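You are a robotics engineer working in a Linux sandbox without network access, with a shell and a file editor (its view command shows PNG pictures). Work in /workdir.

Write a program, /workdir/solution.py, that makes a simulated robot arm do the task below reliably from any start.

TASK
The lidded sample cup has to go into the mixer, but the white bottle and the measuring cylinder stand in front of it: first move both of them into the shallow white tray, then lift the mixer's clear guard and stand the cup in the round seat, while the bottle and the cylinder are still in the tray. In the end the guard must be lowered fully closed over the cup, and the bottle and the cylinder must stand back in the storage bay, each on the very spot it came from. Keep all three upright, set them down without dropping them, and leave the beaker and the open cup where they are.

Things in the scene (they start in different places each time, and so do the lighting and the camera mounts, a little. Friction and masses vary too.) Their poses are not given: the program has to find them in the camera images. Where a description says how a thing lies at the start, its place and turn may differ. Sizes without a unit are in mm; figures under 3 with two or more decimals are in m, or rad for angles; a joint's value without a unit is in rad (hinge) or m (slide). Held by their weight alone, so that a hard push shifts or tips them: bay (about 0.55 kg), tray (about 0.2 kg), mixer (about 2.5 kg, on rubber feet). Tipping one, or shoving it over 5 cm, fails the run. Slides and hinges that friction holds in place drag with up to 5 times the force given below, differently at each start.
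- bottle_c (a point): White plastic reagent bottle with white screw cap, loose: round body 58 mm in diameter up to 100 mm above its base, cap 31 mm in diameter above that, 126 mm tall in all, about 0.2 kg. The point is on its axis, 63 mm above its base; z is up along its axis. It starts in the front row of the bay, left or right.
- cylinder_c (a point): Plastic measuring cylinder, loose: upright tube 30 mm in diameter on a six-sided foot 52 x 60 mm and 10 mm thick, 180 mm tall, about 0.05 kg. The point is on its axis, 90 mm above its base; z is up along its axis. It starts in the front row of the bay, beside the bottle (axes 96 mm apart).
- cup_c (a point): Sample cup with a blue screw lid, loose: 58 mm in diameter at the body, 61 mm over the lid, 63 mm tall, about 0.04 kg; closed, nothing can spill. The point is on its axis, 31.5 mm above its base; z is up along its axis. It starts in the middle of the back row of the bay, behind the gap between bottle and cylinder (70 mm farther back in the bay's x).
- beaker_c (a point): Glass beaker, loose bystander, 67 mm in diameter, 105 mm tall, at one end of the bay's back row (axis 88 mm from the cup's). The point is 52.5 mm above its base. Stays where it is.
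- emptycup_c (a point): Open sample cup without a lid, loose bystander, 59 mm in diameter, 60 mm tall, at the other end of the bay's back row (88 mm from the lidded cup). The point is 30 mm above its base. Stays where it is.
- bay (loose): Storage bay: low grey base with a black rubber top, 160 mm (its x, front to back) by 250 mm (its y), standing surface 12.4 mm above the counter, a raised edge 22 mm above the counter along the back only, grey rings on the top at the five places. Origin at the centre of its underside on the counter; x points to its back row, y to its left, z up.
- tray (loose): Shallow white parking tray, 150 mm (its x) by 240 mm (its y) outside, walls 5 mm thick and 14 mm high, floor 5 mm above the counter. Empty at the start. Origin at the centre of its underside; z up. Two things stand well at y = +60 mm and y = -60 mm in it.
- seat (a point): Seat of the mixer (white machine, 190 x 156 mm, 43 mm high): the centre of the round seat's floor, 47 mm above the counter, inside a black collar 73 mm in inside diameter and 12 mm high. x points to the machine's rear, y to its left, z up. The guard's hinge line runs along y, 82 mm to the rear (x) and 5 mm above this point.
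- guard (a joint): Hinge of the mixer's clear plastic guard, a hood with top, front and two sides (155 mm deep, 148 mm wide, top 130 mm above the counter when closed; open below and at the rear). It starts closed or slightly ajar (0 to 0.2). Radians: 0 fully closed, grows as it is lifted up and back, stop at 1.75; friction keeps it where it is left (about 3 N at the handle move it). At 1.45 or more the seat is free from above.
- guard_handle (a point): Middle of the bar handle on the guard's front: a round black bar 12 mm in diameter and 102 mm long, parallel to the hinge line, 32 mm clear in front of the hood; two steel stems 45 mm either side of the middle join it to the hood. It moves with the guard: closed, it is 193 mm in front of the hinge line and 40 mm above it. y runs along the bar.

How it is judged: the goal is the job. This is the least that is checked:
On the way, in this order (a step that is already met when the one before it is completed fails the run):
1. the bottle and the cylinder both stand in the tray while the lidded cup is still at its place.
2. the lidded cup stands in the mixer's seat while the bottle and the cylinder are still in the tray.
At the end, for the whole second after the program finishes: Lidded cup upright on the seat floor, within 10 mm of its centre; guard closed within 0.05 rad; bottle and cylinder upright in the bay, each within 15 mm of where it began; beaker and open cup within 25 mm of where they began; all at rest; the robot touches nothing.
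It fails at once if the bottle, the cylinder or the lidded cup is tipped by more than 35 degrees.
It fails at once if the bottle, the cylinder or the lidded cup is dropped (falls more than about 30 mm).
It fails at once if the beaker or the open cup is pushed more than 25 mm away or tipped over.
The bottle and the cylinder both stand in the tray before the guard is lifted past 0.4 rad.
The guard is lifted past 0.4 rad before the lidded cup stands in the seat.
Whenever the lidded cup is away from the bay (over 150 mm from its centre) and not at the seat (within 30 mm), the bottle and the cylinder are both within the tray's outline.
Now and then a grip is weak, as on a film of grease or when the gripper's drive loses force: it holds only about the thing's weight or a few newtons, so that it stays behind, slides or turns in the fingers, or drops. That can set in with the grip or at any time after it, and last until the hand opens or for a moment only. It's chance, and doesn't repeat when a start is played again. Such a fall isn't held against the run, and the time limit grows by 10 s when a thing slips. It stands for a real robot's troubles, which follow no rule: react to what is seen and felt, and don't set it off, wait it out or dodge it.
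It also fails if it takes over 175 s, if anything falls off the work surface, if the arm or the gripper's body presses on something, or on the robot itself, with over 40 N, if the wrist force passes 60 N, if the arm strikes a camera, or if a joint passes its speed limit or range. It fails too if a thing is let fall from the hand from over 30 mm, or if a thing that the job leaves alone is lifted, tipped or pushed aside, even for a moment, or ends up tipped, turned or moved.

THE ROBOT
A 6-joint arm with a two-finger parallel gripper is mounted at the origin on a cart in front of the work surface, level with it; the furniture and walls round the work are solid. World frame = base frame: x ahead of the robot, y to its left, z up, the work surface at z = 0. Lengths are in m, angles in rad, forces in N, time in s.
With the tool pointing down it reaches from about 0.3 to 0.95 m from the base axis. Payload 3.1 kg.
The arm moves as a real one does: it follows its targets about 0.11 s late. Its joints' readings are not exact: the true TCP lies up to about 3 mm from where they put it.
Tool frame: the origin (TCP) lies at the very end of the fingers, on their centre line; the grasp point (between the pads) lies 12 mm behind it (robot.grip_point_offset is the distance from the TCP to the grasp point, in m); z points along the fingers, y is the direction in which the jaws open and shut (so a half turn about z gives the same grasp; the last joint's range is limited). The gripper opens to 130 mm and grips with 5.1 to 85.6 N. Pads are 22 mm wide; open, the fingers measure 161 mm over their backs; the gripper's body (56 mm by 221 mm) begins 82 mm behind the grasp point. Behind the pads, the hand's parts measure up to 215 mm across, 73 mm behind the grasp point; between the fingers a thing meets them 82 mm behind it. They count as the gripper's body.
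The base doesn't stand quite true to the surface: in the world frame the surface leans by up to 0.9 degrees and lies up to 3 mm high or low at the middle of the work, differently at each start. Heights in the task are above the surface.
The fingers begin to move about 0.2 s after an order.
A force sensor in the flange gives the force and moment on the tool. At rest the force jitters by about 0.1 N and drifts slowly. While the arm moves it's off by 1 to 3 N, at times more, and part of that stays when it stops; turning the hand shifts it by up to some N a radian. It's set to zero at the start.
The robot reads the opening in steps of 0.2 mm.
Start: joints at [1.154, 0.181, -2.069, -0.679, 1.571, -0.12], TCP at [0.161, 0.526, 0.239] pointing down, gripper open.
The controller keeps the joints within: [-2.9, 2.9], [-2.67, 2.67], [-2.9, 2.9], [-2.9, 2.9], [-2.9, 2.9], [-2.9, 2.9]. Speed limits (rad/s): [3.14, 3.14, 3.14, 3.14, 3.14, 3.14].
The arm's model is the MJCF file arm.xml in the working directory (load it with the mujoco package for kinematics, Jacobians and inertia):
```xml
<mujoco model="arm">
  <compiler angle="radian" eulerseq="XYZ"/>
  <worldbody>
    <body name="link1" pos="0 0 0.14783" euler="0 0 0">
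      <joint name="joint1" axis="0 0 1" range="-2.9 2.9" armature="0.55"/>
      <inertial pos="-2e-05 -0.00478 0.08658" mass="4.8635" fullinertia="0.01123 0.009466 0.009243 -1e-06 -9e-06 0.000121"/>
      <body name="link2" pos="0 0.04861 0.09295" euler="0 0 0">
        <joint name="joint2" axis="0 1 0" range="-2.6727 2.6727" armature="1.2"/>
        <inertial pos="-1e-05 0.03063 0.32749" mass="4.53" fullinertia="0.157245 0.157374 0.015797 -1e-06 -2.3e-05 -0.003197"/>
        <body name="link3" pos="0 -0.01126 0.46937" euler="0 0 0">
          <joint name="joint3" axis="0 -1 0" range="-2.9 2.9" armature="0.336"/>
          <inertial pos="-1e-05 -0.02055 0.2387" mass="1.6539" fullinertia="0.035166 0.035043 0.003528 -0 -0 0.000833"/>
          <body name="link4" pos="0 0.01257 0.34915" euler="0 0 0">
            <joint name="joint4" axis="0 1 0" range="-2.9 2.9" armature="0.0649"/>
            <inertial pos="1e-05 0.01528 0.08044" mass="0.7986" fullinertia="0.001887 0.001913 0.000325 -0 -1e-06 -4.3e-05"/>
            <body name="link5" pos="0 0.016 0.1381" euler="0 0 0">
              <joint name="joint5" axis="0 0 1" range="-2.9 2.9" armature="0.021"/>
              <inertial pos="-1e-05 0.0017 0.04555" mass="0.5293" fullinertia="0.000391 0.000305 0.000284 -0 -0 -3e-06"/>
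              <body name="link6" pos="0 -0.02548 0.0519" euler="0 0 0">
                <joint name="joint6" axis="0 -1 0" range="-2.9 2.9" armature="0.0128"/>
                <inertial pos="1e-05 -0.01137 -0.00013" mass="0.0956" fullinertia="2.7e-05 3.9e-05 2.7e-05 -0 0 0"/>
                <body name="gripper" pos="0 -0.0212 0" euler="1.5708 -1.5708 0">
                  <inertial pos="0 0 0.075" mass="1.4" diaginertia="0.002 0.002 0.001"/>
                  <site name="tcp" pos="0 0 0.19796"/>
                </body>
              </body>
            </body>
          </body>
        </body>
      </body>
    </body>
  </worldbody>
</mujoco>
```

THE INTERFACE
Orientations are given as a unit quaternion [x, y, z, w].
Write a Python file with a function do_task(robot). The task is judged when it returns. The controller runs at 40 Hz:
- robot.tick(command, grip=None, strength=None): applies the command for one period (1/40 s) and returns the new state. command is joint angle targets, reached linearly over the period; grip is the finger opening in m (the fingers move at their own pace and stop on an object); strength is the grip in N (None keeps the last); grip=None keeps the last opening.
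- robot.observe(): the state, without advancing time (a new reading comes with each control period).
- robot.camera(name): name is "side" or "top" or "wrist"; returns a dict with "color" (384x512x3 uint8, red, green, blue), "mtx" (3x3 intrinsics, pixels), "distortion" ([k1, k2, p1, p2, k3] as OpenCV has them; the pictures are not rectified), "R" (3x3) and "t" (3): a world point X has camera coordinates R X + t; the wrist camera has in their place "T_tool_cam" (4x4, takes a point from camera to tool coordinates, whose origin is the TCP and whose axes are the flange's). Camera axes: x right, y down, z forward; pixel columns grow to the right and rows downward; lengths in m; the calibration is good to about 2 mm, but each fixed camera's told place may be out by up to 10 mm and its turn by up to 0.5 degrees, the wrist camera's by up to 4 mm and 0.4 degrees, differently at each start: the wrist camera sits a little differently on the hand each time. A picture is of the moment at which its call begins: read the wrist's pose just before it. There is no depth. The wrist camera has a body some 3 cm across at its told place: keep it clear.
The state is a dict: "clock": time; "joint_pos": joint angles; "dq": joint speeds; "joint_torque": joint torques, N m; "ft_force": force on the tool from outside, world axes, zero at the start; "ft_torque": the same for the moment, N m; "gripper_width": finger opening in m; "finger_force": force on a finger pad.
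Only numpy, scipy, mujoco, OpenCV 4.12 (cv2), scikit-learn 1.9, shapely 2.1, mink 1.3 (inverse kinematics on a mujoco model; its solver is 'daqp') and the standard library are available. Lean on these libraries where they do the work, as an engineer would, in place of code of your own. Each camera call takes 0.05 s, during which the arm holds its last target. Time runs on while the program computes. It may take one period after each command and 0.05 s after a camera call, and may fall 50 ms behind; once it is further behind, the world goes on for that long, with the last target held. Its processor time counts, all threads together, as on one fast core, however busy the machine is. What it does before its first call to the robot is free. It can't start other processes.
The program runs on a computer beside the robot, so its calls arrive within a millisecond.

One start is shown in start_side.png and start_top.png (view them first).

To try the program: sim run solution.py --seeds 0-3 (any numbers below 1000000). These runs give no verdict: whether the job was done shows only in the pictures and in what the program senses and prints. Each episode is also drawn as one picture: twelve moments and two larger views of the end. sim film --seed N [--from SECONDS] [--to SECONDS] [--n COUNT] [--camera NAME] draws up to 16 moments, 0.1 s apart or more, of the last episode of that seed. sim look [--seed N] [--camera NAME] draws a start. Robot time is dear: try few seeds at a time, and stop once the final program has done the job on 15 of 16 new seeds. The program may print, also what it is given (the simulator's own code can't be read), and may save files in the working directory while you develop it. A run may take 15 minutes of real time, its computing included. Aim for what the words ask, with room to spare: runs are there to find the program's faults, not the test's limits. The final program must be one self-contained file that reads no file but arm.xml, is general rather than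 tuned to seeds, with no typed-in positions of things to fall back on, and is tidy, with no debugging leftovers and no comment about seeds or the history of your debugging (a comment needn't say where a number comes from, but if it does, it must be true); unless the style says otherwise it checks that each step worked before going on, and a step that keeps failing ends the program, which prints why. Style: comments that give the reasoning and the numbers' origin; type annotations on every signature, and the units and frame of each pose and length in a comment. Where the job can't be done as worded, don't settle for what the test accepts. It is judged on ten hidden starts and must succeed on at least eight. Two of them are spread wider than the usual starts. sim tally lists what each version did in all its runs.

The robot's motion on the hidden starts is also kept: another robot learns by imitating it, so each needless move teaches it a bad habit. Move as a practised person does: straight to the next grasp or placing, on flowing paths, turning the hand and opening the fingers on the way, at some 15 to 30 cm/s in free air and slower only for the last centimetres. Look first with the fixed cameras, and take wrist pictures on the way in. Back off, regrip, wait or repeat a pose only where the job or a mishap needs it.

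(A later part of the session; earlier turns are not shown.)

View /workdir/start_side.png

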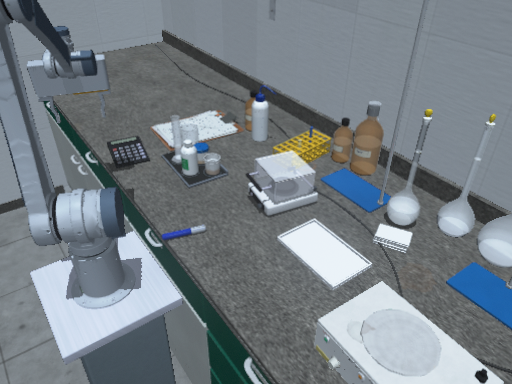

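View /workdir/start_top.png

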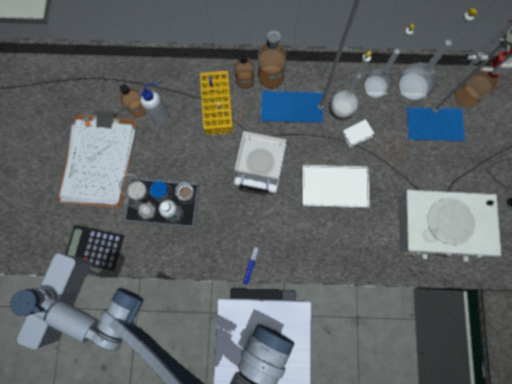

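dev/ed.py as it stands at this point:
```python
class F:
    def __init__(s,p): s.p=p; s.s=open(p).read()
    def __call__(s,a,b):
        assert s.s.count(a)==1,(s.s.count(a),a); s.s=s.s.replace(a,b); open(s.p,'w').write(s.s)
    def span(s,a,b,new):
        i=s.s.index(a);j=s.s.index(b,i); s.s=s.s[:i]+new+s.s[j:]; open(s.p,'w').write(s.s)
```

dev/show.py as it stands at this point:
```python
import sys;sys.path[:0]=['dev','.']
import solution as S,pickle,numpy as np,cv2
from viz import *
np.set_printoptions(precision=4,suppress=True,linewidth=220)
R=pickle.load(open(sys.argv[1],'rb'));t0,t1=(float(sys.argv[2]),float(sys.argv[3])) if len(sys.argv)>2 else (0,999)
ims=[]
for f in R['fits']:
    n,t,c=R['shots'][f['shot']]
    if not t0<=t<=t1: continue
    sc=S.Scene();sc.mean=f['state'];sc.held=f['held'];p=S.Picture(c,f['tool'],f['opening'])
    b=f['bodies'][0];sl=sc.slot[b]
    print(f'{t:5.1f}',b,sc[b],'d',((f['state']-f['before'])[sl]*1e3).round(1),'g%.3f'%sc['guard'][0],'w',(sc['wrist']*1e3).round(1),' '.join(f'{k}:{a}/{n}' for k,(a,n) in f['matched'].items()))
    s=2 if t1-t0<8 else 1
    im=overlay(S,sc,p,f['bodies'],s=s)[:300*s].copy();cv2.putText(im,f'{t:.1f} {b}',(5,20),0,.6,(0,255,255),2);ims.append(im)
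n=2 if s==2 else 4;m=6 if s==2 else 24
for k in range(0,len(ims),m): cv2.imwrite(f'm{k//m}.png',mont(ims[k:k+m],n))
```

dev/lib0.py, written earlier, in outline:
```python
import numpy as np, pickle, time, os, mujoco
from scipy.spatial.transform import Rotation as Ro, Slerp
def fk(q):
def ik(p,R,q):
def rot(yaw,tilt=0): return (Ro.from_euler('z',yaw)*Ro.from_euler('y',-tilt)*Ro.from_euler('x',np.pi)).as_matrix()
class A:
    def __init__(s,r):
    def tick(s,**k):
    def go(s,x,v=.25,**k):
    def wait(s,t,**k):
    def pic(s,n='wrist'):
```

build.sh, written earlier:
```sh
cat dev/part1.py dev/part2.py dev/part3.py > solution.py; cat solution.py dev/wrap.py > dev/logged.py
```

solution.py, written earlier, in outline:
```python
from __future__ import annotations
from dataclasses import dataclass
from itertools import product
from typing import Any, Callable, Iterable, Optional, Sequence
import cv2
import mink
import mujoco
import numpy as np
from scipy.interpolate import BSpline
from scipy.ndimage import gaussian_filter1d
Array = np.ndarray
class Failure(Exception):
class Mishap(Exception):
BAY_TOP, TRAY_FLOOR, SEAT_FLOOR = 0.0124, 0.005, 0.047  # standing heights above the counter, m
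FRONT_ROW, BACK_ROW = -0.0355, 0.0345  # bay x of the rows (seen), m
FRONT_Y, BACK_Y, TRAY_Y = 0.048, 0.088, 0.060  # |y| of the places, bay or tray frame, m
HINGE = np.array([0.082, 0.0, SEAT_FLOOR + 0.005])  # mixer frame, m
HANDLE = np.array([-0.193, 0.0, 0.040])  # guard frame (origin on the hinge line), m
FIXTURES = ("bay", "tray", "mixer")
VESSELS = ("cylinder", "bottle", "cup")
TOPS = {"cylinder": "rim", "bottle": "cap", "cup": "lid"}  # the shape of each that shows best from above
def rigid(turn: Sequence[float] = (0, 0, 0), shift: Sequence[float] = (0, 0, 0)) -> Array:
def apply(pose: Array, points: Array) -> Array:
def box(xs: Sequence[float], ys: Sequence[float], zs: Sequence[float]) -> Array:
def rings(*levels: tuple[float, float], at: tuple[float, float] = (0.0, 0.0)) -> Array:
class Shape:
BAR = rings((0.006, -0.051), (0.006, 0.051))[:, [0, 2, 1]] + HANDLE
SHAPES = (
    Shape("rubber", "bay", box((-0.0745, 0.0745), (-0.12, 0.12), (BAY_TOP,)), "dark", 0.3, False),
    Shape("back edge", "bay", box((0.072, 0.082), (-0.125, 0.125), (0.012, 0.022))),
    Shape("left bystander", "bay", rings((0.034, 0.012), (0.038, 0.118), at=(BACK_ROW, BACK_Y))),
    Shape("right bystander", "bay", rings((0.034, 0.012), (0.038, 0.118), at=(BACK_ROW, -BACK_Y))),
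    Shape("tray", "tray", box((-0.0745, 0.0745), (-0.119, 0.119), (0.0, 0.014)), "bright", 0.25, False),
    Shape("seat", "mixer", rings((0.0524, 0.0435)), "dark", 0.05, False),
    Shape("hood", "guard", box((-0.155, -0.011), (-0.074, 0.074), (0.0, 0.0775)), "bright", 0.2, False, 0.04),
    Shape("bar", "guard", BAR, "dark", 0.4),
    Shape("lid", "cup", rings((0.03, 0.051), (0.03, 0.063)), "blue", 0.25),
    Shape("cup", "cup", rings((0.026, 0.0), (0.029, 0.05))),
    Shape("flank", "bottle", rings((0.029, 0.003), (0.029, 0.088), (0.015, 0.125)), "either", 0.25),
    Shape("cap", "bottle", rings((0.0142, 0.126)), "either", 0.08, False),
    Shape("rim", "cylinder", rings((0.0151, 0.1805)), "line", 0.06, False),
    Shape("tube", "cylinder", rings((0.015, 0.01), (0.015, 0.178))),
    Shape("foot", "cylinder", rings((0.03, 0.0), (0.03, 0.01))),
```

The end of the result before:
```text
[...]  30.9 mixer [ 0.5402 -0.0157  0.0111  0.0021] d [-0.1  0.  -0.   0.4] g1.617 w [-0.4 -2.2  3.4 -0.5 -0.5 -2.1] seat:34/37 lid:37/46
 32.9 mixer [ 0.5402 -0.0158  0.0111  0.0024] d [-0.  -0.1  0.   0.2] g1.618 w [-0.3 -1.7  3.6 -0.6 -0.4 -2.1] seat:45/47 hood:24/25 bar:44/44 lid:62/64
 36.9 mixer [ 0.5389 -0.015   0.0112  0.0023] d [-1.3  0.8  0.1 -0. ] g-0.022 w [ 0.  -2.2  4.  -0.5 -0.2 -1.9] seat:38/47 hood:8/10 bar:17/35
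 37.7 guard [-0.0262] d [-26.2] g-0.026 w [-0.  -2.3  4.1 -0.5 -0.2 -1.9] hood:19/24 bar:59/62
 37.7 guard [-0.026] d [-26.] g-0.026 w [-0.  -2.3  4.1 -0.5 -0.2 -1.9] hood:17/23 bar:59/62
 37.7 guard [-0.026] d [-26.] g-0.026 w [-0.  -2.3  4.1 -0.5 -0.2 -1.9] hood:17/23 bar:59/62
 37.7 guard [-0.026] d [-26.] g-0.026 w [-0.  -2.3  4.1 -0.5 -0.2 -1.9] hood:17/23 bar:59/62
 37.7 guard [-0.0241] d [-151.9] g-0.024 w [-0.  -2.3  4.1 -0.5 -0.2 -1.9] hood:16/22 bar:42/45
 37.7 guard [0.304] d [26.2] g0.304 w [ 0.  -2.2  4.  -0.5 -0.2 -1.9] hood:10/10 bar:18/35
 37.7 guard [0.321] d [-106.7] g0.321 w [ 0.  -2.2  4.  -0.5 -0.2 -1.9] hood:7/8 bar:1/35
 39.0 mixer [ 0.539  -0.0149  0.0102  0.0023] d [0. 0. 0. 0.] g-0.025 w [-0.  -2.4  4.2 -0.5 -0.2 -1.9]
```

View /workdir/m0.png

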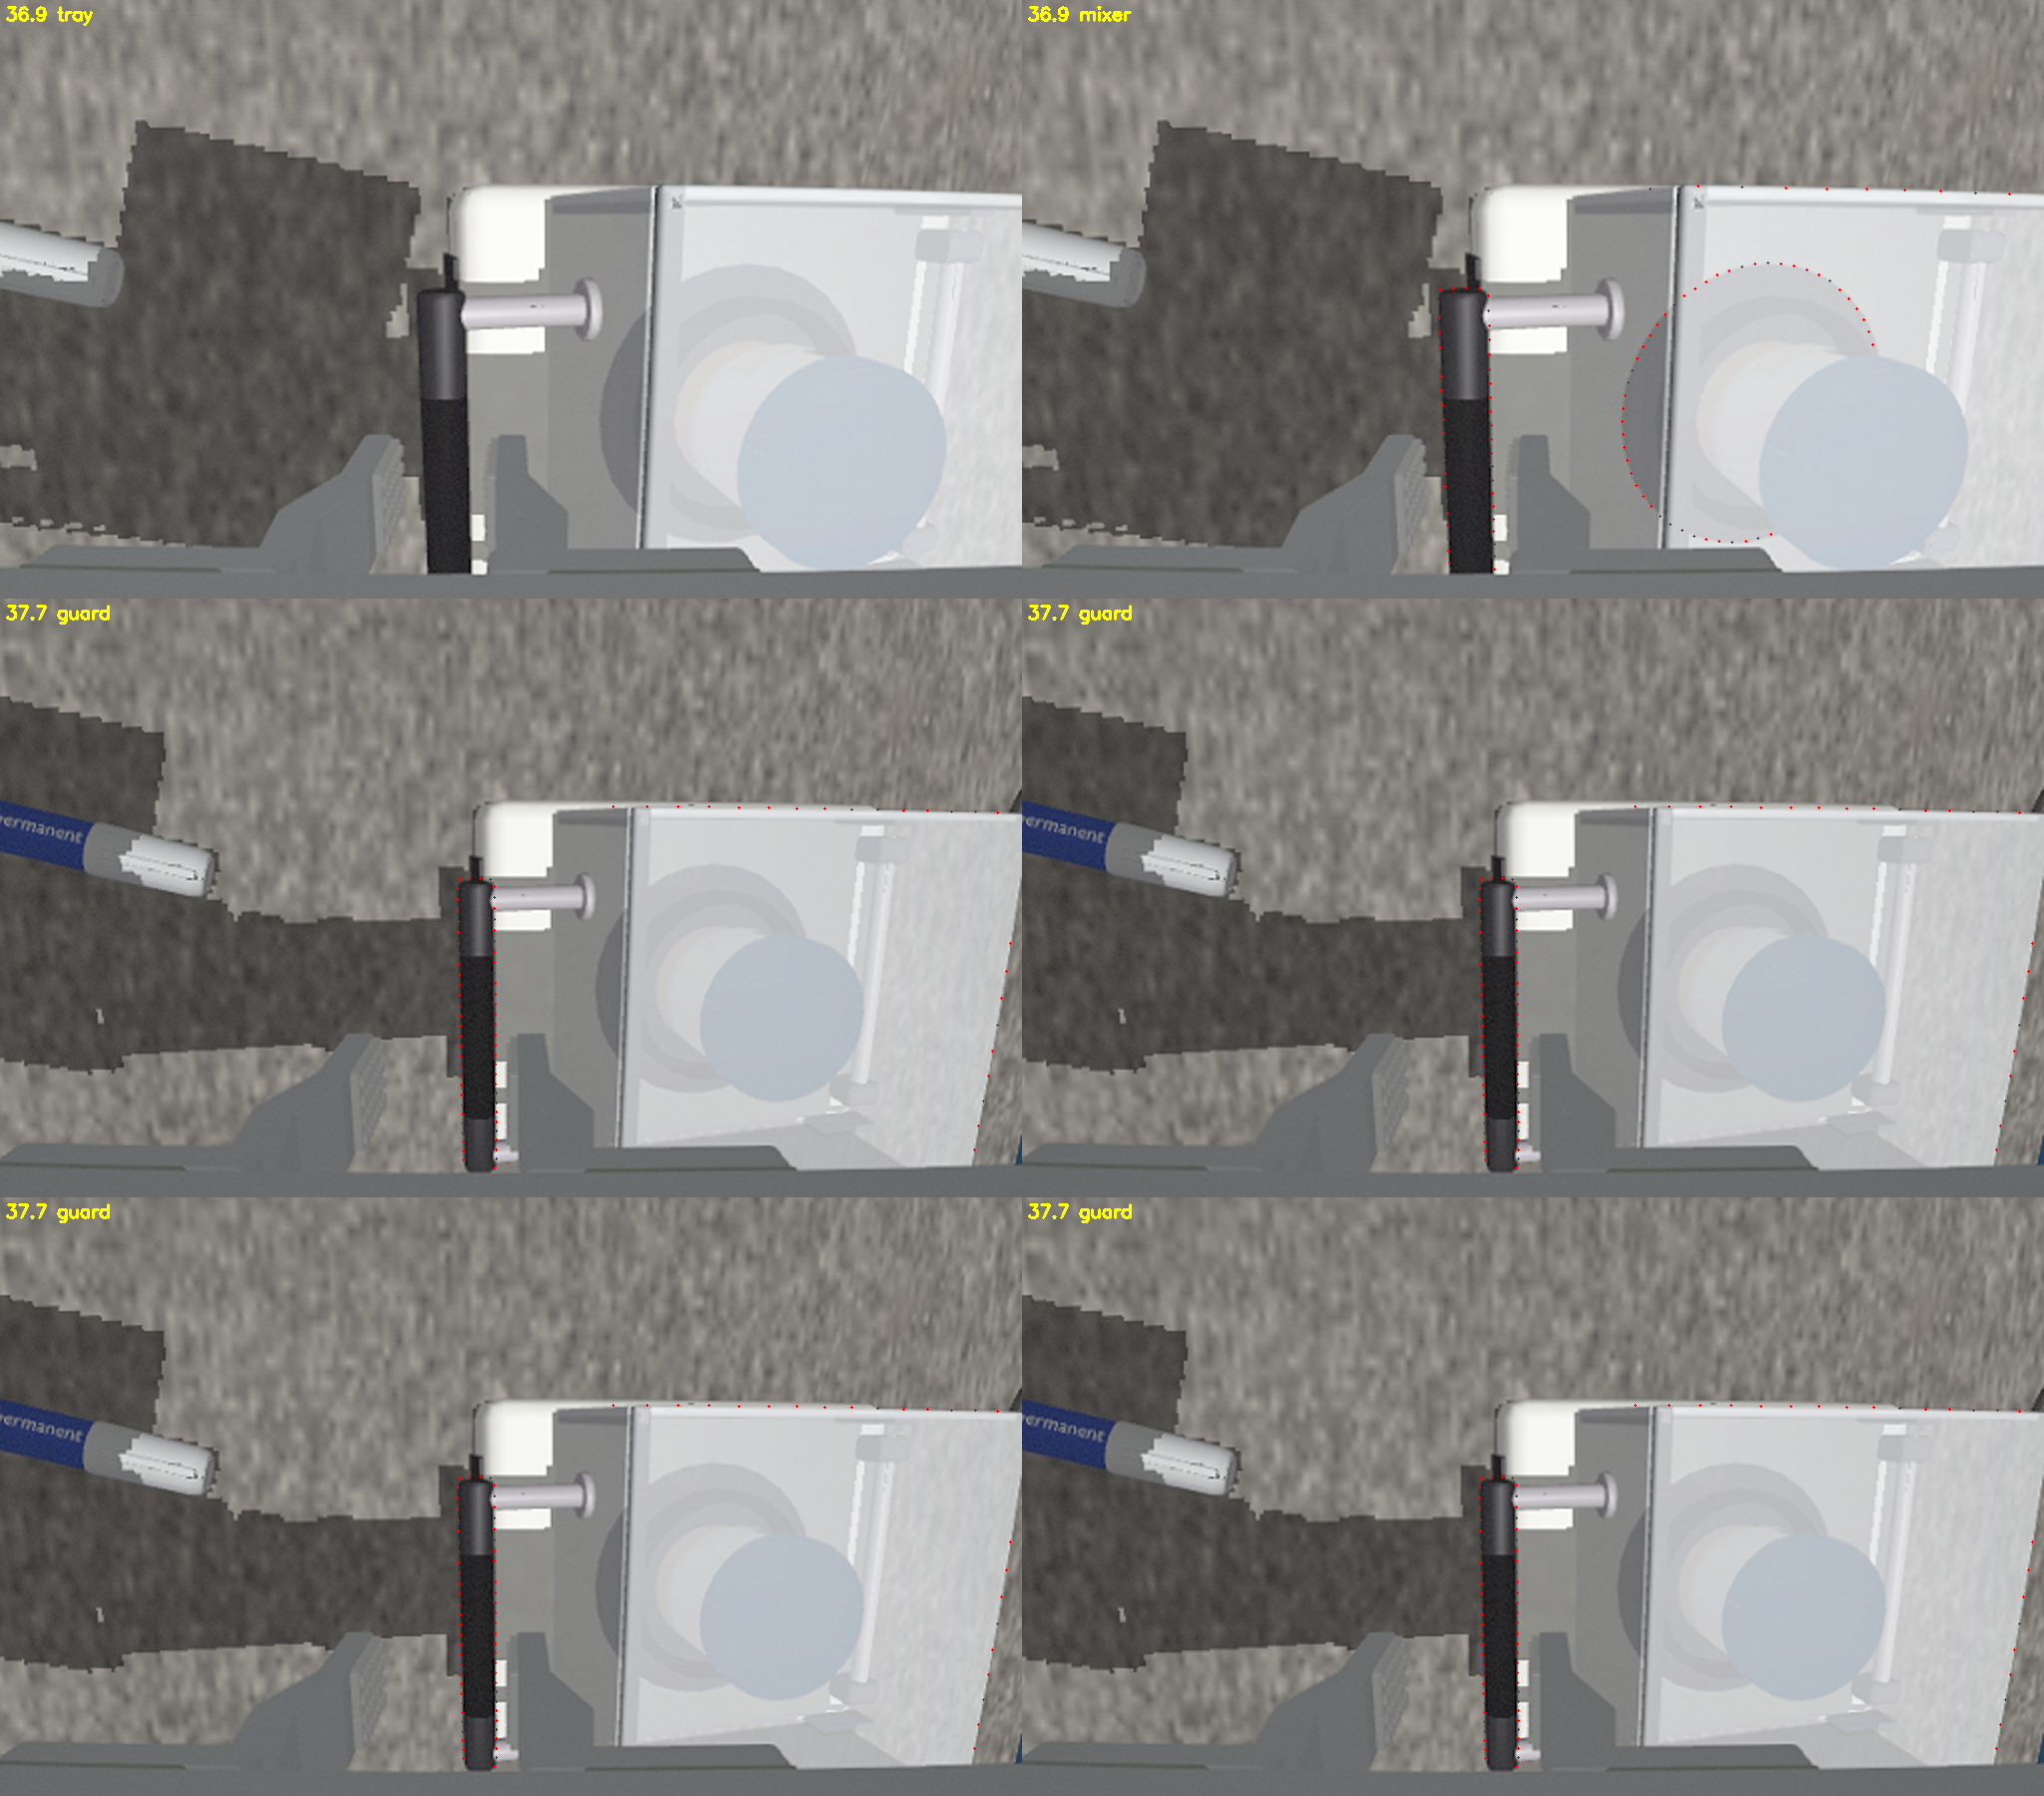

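```bash
cd /workdir; python - <<'E'
import sys;sys.path.insert(0,'dev')
from ed import F
r=F('dev/part1.py')
r("rings((0.0524, 0.0435))","rings((0.0522, 0.045))")
r("(0.0, 0.0775))","(0.0, 0.078))")
r('BAR, "dark", 0.4)','BAR, "dark", 0.25)')
r=F('dev/part3.py')
r("if fit.share(shape) > 0.55}","if fit.share(shape) >= 0.5}")
r("(0.035 if stopped else 0.015)","(0.025 if stopped else 0.005)")
r('''        events = self.glances(path, 0.13) + [(straight + 0.05, check)]
        self.follow(path, CARRY_SPEED, goal, events, PRESS''','''        self.follow(path, CARRY_SPEED, goal, [(straight + 0.05, check)], PRESS''')
r=F('dev/inject.py')
r("for n,delay,dur in","for n,delay,dur,gap in");r("+.002;","+gap;")
E
sh dev/build.sh; python - <<'E'
import sys;sys.path[:0]=['dev','.']
import solution as S,pickle,glob
for fn in glob.glob('data/run*')+glob.glob('data/old/run*_151*'):
  R=pickle.load(open(fn,'rb'))
  for f in R['fits']:
    n,t,c=R['shots'][f['shot']]
    if n=='wrist' and f['bodies'][0]=='mixer' and 'bar' in f['matched']:
        sc=S.Scene();sc.mean=f['before'].copy();sc.cov=f['cov'].copy();sc.held=f['held']
        r=sc.fit(S.Picture(c,f['tool'],f['opening']),f['bodies'],f['state']);print(fn[-14:],round(t,1),f['matched']['bar'],r.matched,r.state[sc.slot['guard']].round(3))
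E
mv data/run* data/old
(cat dev/logged.py; echo "FAULTS=[(2,.4,.8,.016),(4,.4,.6,.002),(5,1.3,.05,.002),(6,1.5,.7,.016)]"; cat dev/inject.py) > dev/fault.py; sim run dev/fault.py --seeds 19
```

```text
a18c_15517.pkl 8.6 (44, 64) {'seat': (58, 64), 'hood': (18, 19), 'bar': (44, 64)} [0.018]
a18c_15517.pkl 20.5 (51, 52) {'seat': (51, 64), 'hood': (24, 25), 'bar': (53, 54)} [0.015]
a18c_15517.pkl 23.9 (44, 47) {'seat': (64, 64), 'hood': (23, 23), 'bar': (45, 46)} [1.617]
a18c_15517.pkl 32.9 (44, 44) {'seat': (46, 47), 'hood': (25, 25), 'bar': (44, 44), 'lid': (63, 64)} [1.617]
a18c_15517.pkl 36.9 (17, 35) {'seat': (37, 47), 'hood': (9, 10), 'bar': (41, 45)} [-0.016]
ef7e_15198.pkl 1.4 (61, 64) {'seat': (64, 64), 'hood': (42, 44), 'bar': (61, 64)} [0.124]
ef7e_15198.pkl 14.6 (49, 52) {'seat': (59, 64), 'hood': (34, 34), 'bar': (61, 64)} [0.139]
ef7e_15198.pkl 17.8 (33, 33) {'seat': (64, 64), 'hood': (21, 23), 'bar': (45, 45)} [1.615]
ef7e_15198.pkl 26.3 (36, 36) {'seat': (45, 46), 'hood': (25, 25), 'bar': (44, 44), 'lid': (64, 64)} [1.614]
ef7e_15198.pkl 30.1 (29, 31) {'seat': (41, 47), 'hood': (9, 10), 'bar': (42, 44), 'lid': (0, 58)} [-0.008]
e603_15147.pkl 15.2 (14, 25) {'seat': (43, 54), 'hood': (14, 14), 'bar': (30, 46)} [0.122]
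e603_15147.pkl 15.4 (31, 46) {'seat': (59, 64), 'hood': (19, 19), 'bar': (49, 64)} [0.119]
e603_15147.pkl 18.8 (32, 32) {'seat': (64, 64), 'hood': (22, 22), 'bar': (45, 45)} [1.622]
e603_15147.pkl 27.6 (35, 41) {'seat': (49, 49), 'hood': (19, 19), 'bar': (48, 56), 'lid': (63, 64)} [1.622]
e603_15147.pkl 31.5 (26, 30) {'seat': (27, 35), 'bar': (39, 42), 'lid': (0, 29)} [-0.]
a18c_15144.pkl 5.1 (63, 64) {'seat': (60, 64), 'hood': (22, 24), 'bar': (63, 64)} [0.029]
a18c_15144.pkl 18.1 (49, 52) {'seat': (57, 64), 'hood': (31, 31), 'bar': (60, 64)} [0.026]
a18c_15144.pkl 21.5 (34, 34) {'seat': (63, 64), 'hood': (22, 22), 'bar': (45, 46)} [1.617]
a18c_15144.pkl 30.5 (36, 36) {'seat': (45, 47), 'hood': (25, 25), 'bar': (44, 44), 'lid': (61, 64)} [1.618]
a18c_15144.pkl 34.4 (29, 32) {'seat': (39, 47), 'hood': (9, 10), 'bar': (43, 45), 'lid': (0, 55)} [-0.006]
seed 19: ran (61.93 s, 0.21 s of it while the program computed)
  peaks (forces smoothed over 0.04 s; joint_speed as a share of its limit): {'wrist_N': 19.42, 'joint_speed': 0.48}
  printed:
    the rim is not seen where it was expected
    the cap is not seen where it was expected
    the bar is not seen where it was expected
    the guard stands at 0.13 rad
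    inject 2 21.21
    the handle has slipped out of the fingers
    the guard stands at 0.17 rad
    inject 4 29.16
    the cup has slipped out of the fingers
    inject 5 33.81
    the cup has slid 6 mm in the fingers
    inject 6 41.23
    the handle has slipped out of the fingers
    the guard stands at 0.60 rad
    done
    data/run_b0fc_15643.pkl
seed 19 drawn, picture: /workdir/pics/film_17_19.png
1 run
```

```bash
cd /workdir; f=data/run_b0fc_15643.pkl; python dev/show.py $f 0 21| grep -v -E "^ *[0-9.]+ (cylinder|bottle|guard)" | cut -c1-190; python - <<E
import pickle,cv2,numpy as np
S=pickle.load(open('$f','rb'))['shots'];ims=[]
for n,t,c in S[1:17]:
    im=c['color'][:300,:,::-1].copy();cv2.putText(im,f'{t:.1f}',(5,20),0,.6,(0,255,255),2);ims.append(im)
cv2.imwrite('m1.png',np.vstack([np.hstack(ims[i:i+4]) for i in range(0,len(ims),4)]))
E
```

View /workdir/m1.png

```text
  0.0 bay [ 0.5118  0.3328 -0.5497 -0.    ] d [ 0.9  2.3 17.5 -0. ] g0.100 w [0. 0. 0. 0. 0. 0.] rubber:30/33 lid:50/50
  0.0 tray [ 0.4093 -0.2099  0.0204 -0.    ] d [ 1.3 -1.9 20.4 -0. ] g0.100 w [0. 0. 0. 0. 0. 0.] tray:62/64
  0.0 mixer [ 0.629  -0.0626 -0.0288 -0.    ] d [  1.    1.4 -28.8  -0. ] g0.129 w [0. 0. 0. 0. 0. 0.] seat:54/64 hood:45/45 bar:63/64
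  1.5 bay [ 0.5108  0.3204 -0.5576 -0.0001] d [ -1.8 -11.9  -8.1  -0. ] g0.136 w [-1.8 -1.1 -0.8 -0.3 -0.7 -0.7] rubber:25/27 lid:29/64 flank:46/64 cap:41/64 rim:39/55
  1.8 bay [ 0.5094  0.3209 -0.5567 -0.0001] d [-1.3  0.5  0.9 -0. ] g0.138 w [-2.4 -2.2  0.1 -0.3 -0.8 -1. ] rubber:25/27 lid:39/64 flank:28/64 cap:17/64 rim:27/55
  3.2 bay [ 0.5088  0.3228 -0.5597  0.0001] d [-1.9  2.4 -2.1  0.2] g0.143 w [ 1.  -4.1  1.8  0.  -1.7  0.6] rubber:9/20 lid:64/64 flank:17/64 cap:28/64 rim:53/64
  7.1 tray [ 0.4036 -0.2217  0.016  -0.0001] d [-5.  -2.6 -4.7 -0.1] g0.144 w [ 1.6 -3.2  1.8  1.4 -2.1  1.4] tray:45/47
  7.1 mixer [ 0.6234 -0.0754 -0.0382 -0.0002] d [-1.4 -4.  -6.8 -0.1] g0.143 w [ 2.4 -2.5  1.4  1.3 -2.   1.3] seat:27/34 bar:33/34
  8.3 tray [ 0.4032 -0.2219  0.017  -0.    ] d [-0.5 -0.5  0.6  0. ] g0.143 w [ 2.1 -3.6  2.   1.5 -1.7  1.4] tray:36/36 rim:52/56
 11.3 bay [ 0.5106  0.324  -0.5556  0.0003] d [0.2 1.8 4.5 0. ] g0.145 w [ 4.7 -4.  -0.9  1.5 -2.3  1.2] rubber:15/18 lid:32/41 flank:27/64 cap:26/64
 12.8 bay [ 0.5106  0.3229 -0.5569 -0.0001] d [-0.   1.2  3.3 -0.2] g0.142 w [ 1.8 -1.6  0.5  1.1 -2.6  1.2] rubber:16/17 lid:37/41 flank:61/64 cap:55/64
 16.7 tray [ 0.4038 -0.2211  0.016   0.0002] d [ 0.3 -0.3 -2.6  0.1] g0.142 w [ 1.9 -1.7  2.6  1.2 -3.1  1.6] tray:10/17
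 16.7 mixer [ 0.6245 -0.0742 -0.0325 -0.0005] d [ 0.8  0.5  7.6 -0.4] g0.140 w [ 2.7 -0.8  3.3  1.1 -3.   1.5] seat:28/39 bar:59/64
 17.9 tray [ 0.404  -0.2206  0.0159  0.0002] d [ 0.1  0.3  0.2 -0.1] g0.139 w [ 2.2 -0.4  3.2  1.  -3.1  1.5] tray:31/31 flank:47/48 cap:59/64
 17.9 mixer [ 0.6246 -0.0737 -0.0308 -0.0005] d [ 0.   0.5  1.8 -0.2] g0.138 w [ 3.1 -0.5  3.4  1.  -3.   1.4] seat:14/15 bar:52/52
 19.0 tray [ 0.404  -0.2207  0.0131  0.0003] d [-0.  -0.3 -2.7  0. ] g0.138 w [ 2.7 -1.6  6.   1.3 -3.1  1.2] tray:17/21 flank:4/9
 19.0 mixer [ 0.6249 -0.0733 -0.0293 -0.0005] d [0.2 0.8 4.3 0. ] g0.138 w [ 2.6 -0.7  4.5  1.1 -3.   1.1] seat:21/64 hood:26/28 bar:19/46
 20.3 tray [ 0.4041 -0.2211  0.0139  0.0002] d [-0.  -0.2 -0.6  0. ] g0.134 w [ 1.8 -0.9  4.9  1.2 -3.2  1.2] tray:14/18 flank:5/13
 20.3 mixer [ 0.625  -0.0733 -0.028  -0.0009] d [ 0.4  0.3  2.1 -0.4] g0.131 w [ 1.1 -1.1  4.1  1.2 -3.2  1. ] seat:59/64 hood:28/31 bar:60/64
```

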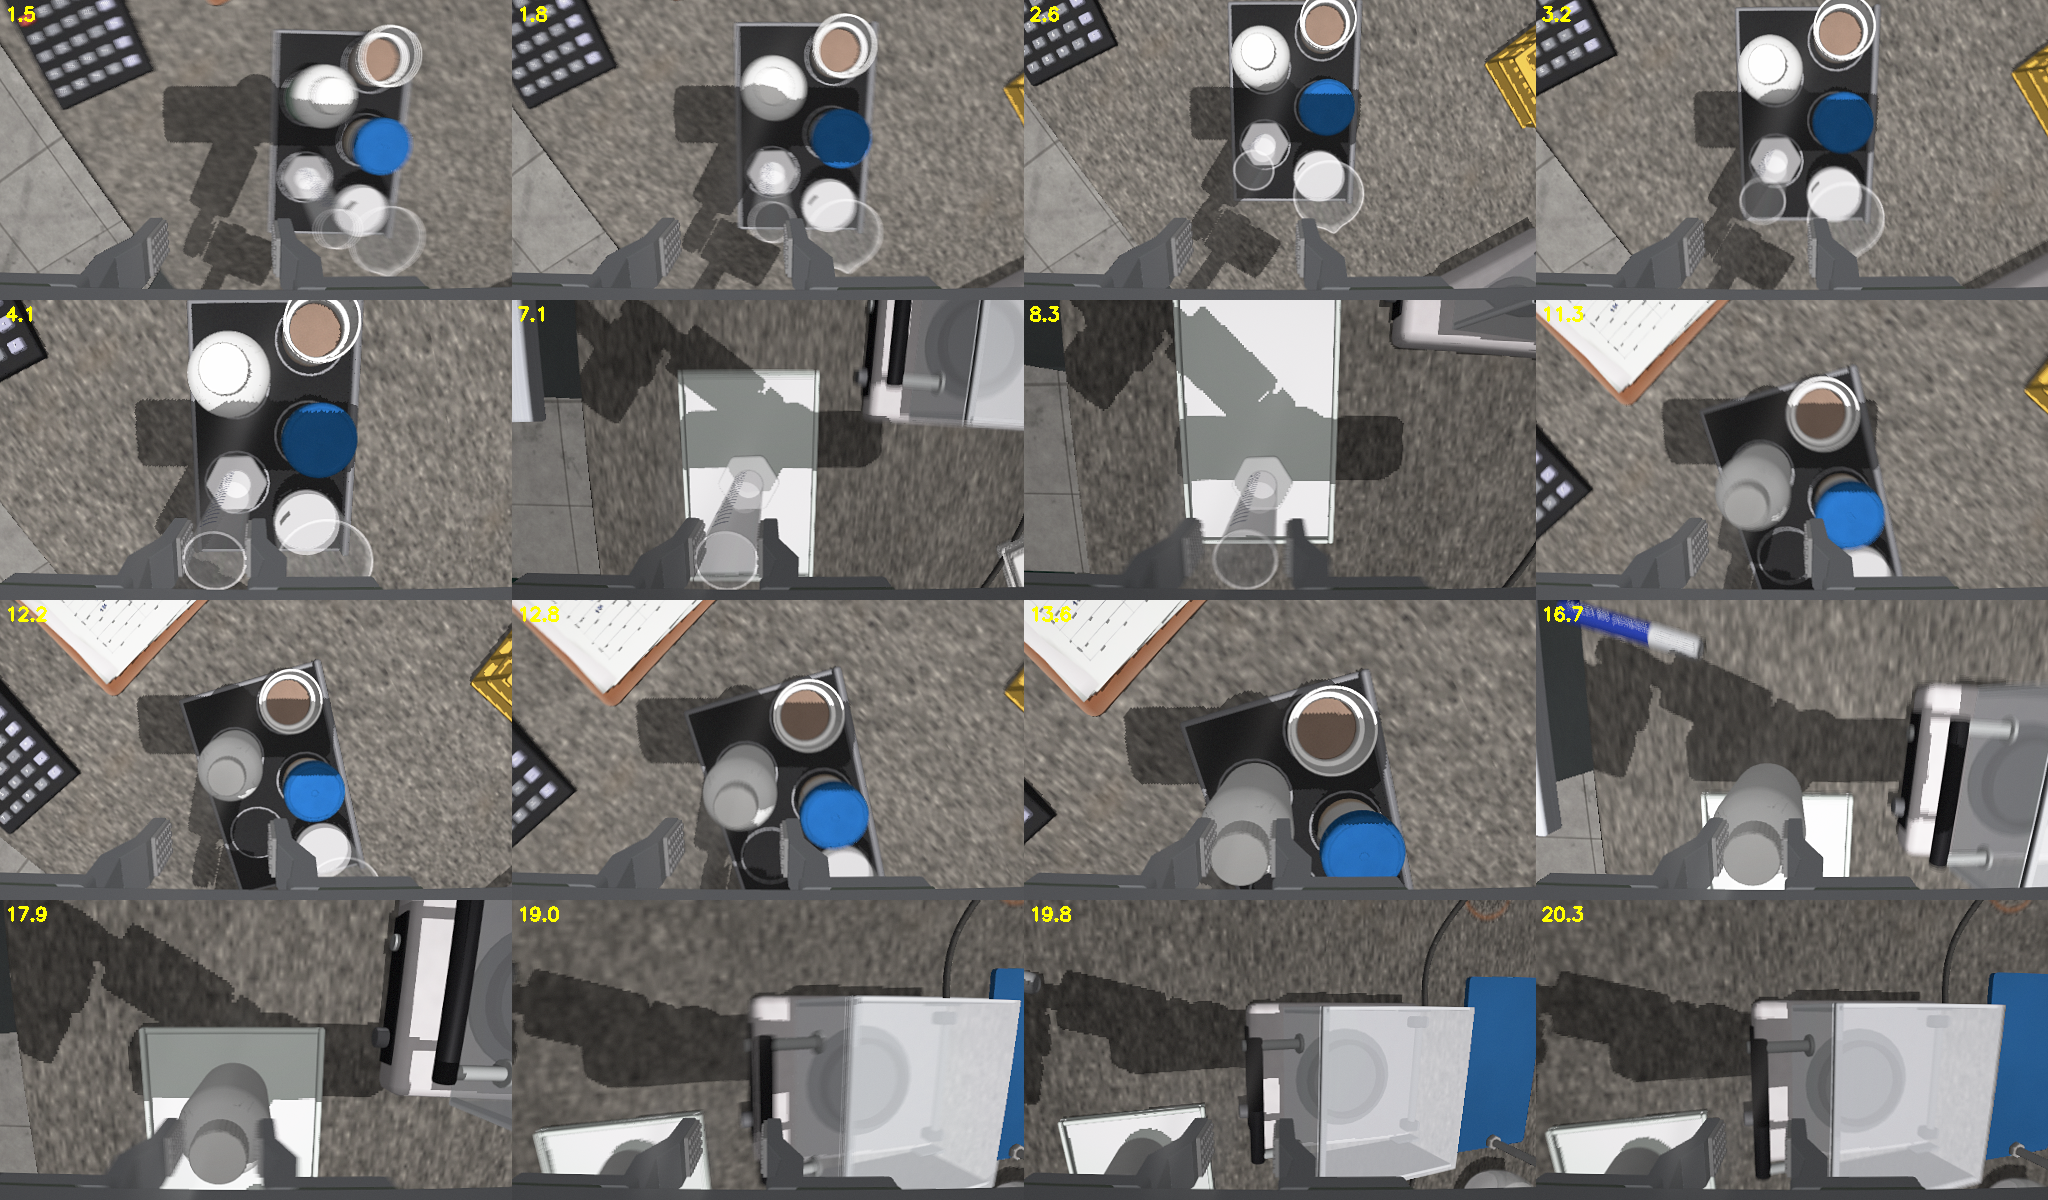

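```bash
cd /workdir; cat > dev/t4.py <<'E'
import sys;sys.path[:0]=['dev','.']
import solution as S,pickle,glob,numpy as np,cv2
from lib0 import fk
for fn in ['data/run_b0fc_15643.pkl','data/old/run_a18c_15517.pkl','data/old/run_e603_15147.pkl','data/old/run_ef7e_15198.pkl']:
  R=pickle.load(open(fn,'rb'));T=R['ticks'];tt=np.array([x['clock'] for x in T]);last=R['fits'][-1];out=[]
  for f in R['fits']:
    n,t,c=R['shots'][f['shot']];b=f['bodies'][0]
    if n!='wrist' or b not in S.FIXTURES: continue
    x=T[np.abs(tt-t).argmin()];sc=S.Scene();sc.mean=f['before'].copy();sc.held=f['held']
    for k in ('wrist','counter','bay','tray','mixer'): sc.mean[sc.slot[k]]=last['state'][sc.slot[k]]
    v=(fk(x['joint_pos']+.01*x['dq'])-fk(x['joint_pos']))[:3,3]*100
    if np.linalg.norm(v[:2])<.1: continue
    sc_=[]
    dts=np.arange(-.03,.0201,.002)
    for dt in dts:
        p=S.Picture(c,fk(x['joint_pos']+dt*x['dq']),f['opening']);s=0
        for o in sc.outlines(p,[b]+(['guard'] if b=='mixer' else []),sc.mean):
            s+=o.strength(p,p.pixels(S.apply(sc.view(p,o.shape.body,sc.mean),o.points))[:,None],3.).sum()
        sc_.append(s)
    if max(sc_)>30: out.append((round(t,1),b,round(np.linalg.norm(v),2),round(dts[np.argmax(sc_)]*1e3)))
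  print(fn,[tuple(map(str,o)) for o in out])
S_=pickle.load(open('data/run_b0fc_15643.pkl','rb'))['shots']
cv2.imwrite('m1.png',np.hstack([cv2.resize(S_[i][2]['color'][20:290,220:440,::-1],None,fx=3,fy=3,interpolation=cv2.INTER_NEAREST) for i in (1,2,14)]))
E
python dev/t4.py
```

View /workdir/m1.png

```text
data/run_b0fc_15643.pkl [('1.5', 'bay', '0.29', '-10'), ('1.8', 'bay', '0.21', '-8'), ('7.1', 'tray', '0.24', '-4'), ('7.1', 'mixer', '0.24', '-6'), ('11.3', 'bay', '0.2', '-8'), ('16.7', 'tray', '0.24', '-4'), ('16.7', 'mixer', '0.24', '-8'), ('19.0', 'tray', '0.2', '-14'), ('19.0', 'mixer', '0.2', '-18'), ('28.2', 'bay', '0.22', '18'), ('32.0', 'bay', '0.26', '-8'), ('35.9', 'tray', '0.24', '4'), ('35.9', 'mixer', '0.24', '-14'), ('39.2', 'mixer', '0.18', '-10'), ('46.6', 'tray', '0.14', '-14'), ('46.6', 'mixer', '0.14', '-12'), ('50.8', 'bay', '0.24', '-6'), ('54.8', 'tray', '0.21', '-2'), ('54.8', 'mixer', '0.21', '-6'), ('58.7', 'bay', '0.24', '-20')]
data/old/run_a18c_15517.pkl [('1.2', 'bay', '0.28', '-4'), ('1.5', 'bay', '0.2', '-6'), ('6.3', 'bay', '0.24', '0'), ('6.3', 'mixer', '0.24', '0'), ('8.6', 'tray', '0.24', '-14'), ('8.6', 'mixer', '0.24', '2'), ('9.6', 'tray', '0.24', '-6'), ('9.9', 'tray', '0.24', '2'), ('14.0', 'bay', '0.2', '-2'), ('17.7', 'tray', '0.25', '0'), ('20.5', 'mixer', '0.19', '0'), ('26.0', 'bay', '0.25', '-8'), ('29.5', 'mixer', '0.24', '-8'), ('32.9', 'mixer', '0.17', '-12'), ('39.0', 'tray', '0.19', '-6'), ('42.6', 'bay', '0.24', '-6'), ('46.7', 'tray', '0.21', '4')]
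data/old/run_e603_15147.pkl [('1.3', 'tray', '0.29', '-6'), ('2.5', 'bay', '0.29', '-8'), ('2.5', 'tray', '0.29', '-4'), ('2.8', 'bay', '0.2', '-10'), ('6.1', 'tray', '0.24', '-12'), ('11.5', 'bay', '0.23', '-6'), ('11.5', 'tray', '0.23', '-2'), ('15.2', 'mixer', '0.29', '-14'), ('15.4', 'mixer', '0.21', '-10'), ('20.9', 'bay', '0.22', '-10'), ('24.2', 'mixer', '0.24', '-8'), ('27.6', 'mixer', '0.16', '-2'), ('37.9', 'bay', '0.24', '-4'), ('37.9', 'tray', '0.24', '2'), ('40.9', 'tray', '0.19', '10'), ('44.0', 'bay', '0.24', '-2')]
data/old/run_ef7e_15198.pkl [('1.4', 'mixer', '0.27', '0'), ('2.4', 'bay', '0.19', '0'), ('5.5', 'bay', '0.24', '2'), ('5.5', 'tray', '0.24', '-6'), ('5.8', 'tray', '0.23', '0'), ('8.7', 'bay', '0.21', '-10'), ('10.8', 'bay', '0.21', '2'), ('10.8', 'tray', '0.21', '-4'), ('14.6', 'mixer', '0.19', '0'), ('19.7', 'bay', '0.22', '-6'), ('23.0', 'mixer', '0.24', '-4'), ('26.3', 'mixer', '0.16', '-6'), ('33.1', 'bay', '0.22', '2'), ('33.1', 'tray', '0.22', '4'), ('35.2', 'bay', '0.2', '0'), ('38.2', 'tray', '0.19', '6'), ('41.3', 'bay', '0.24', '0')]
```

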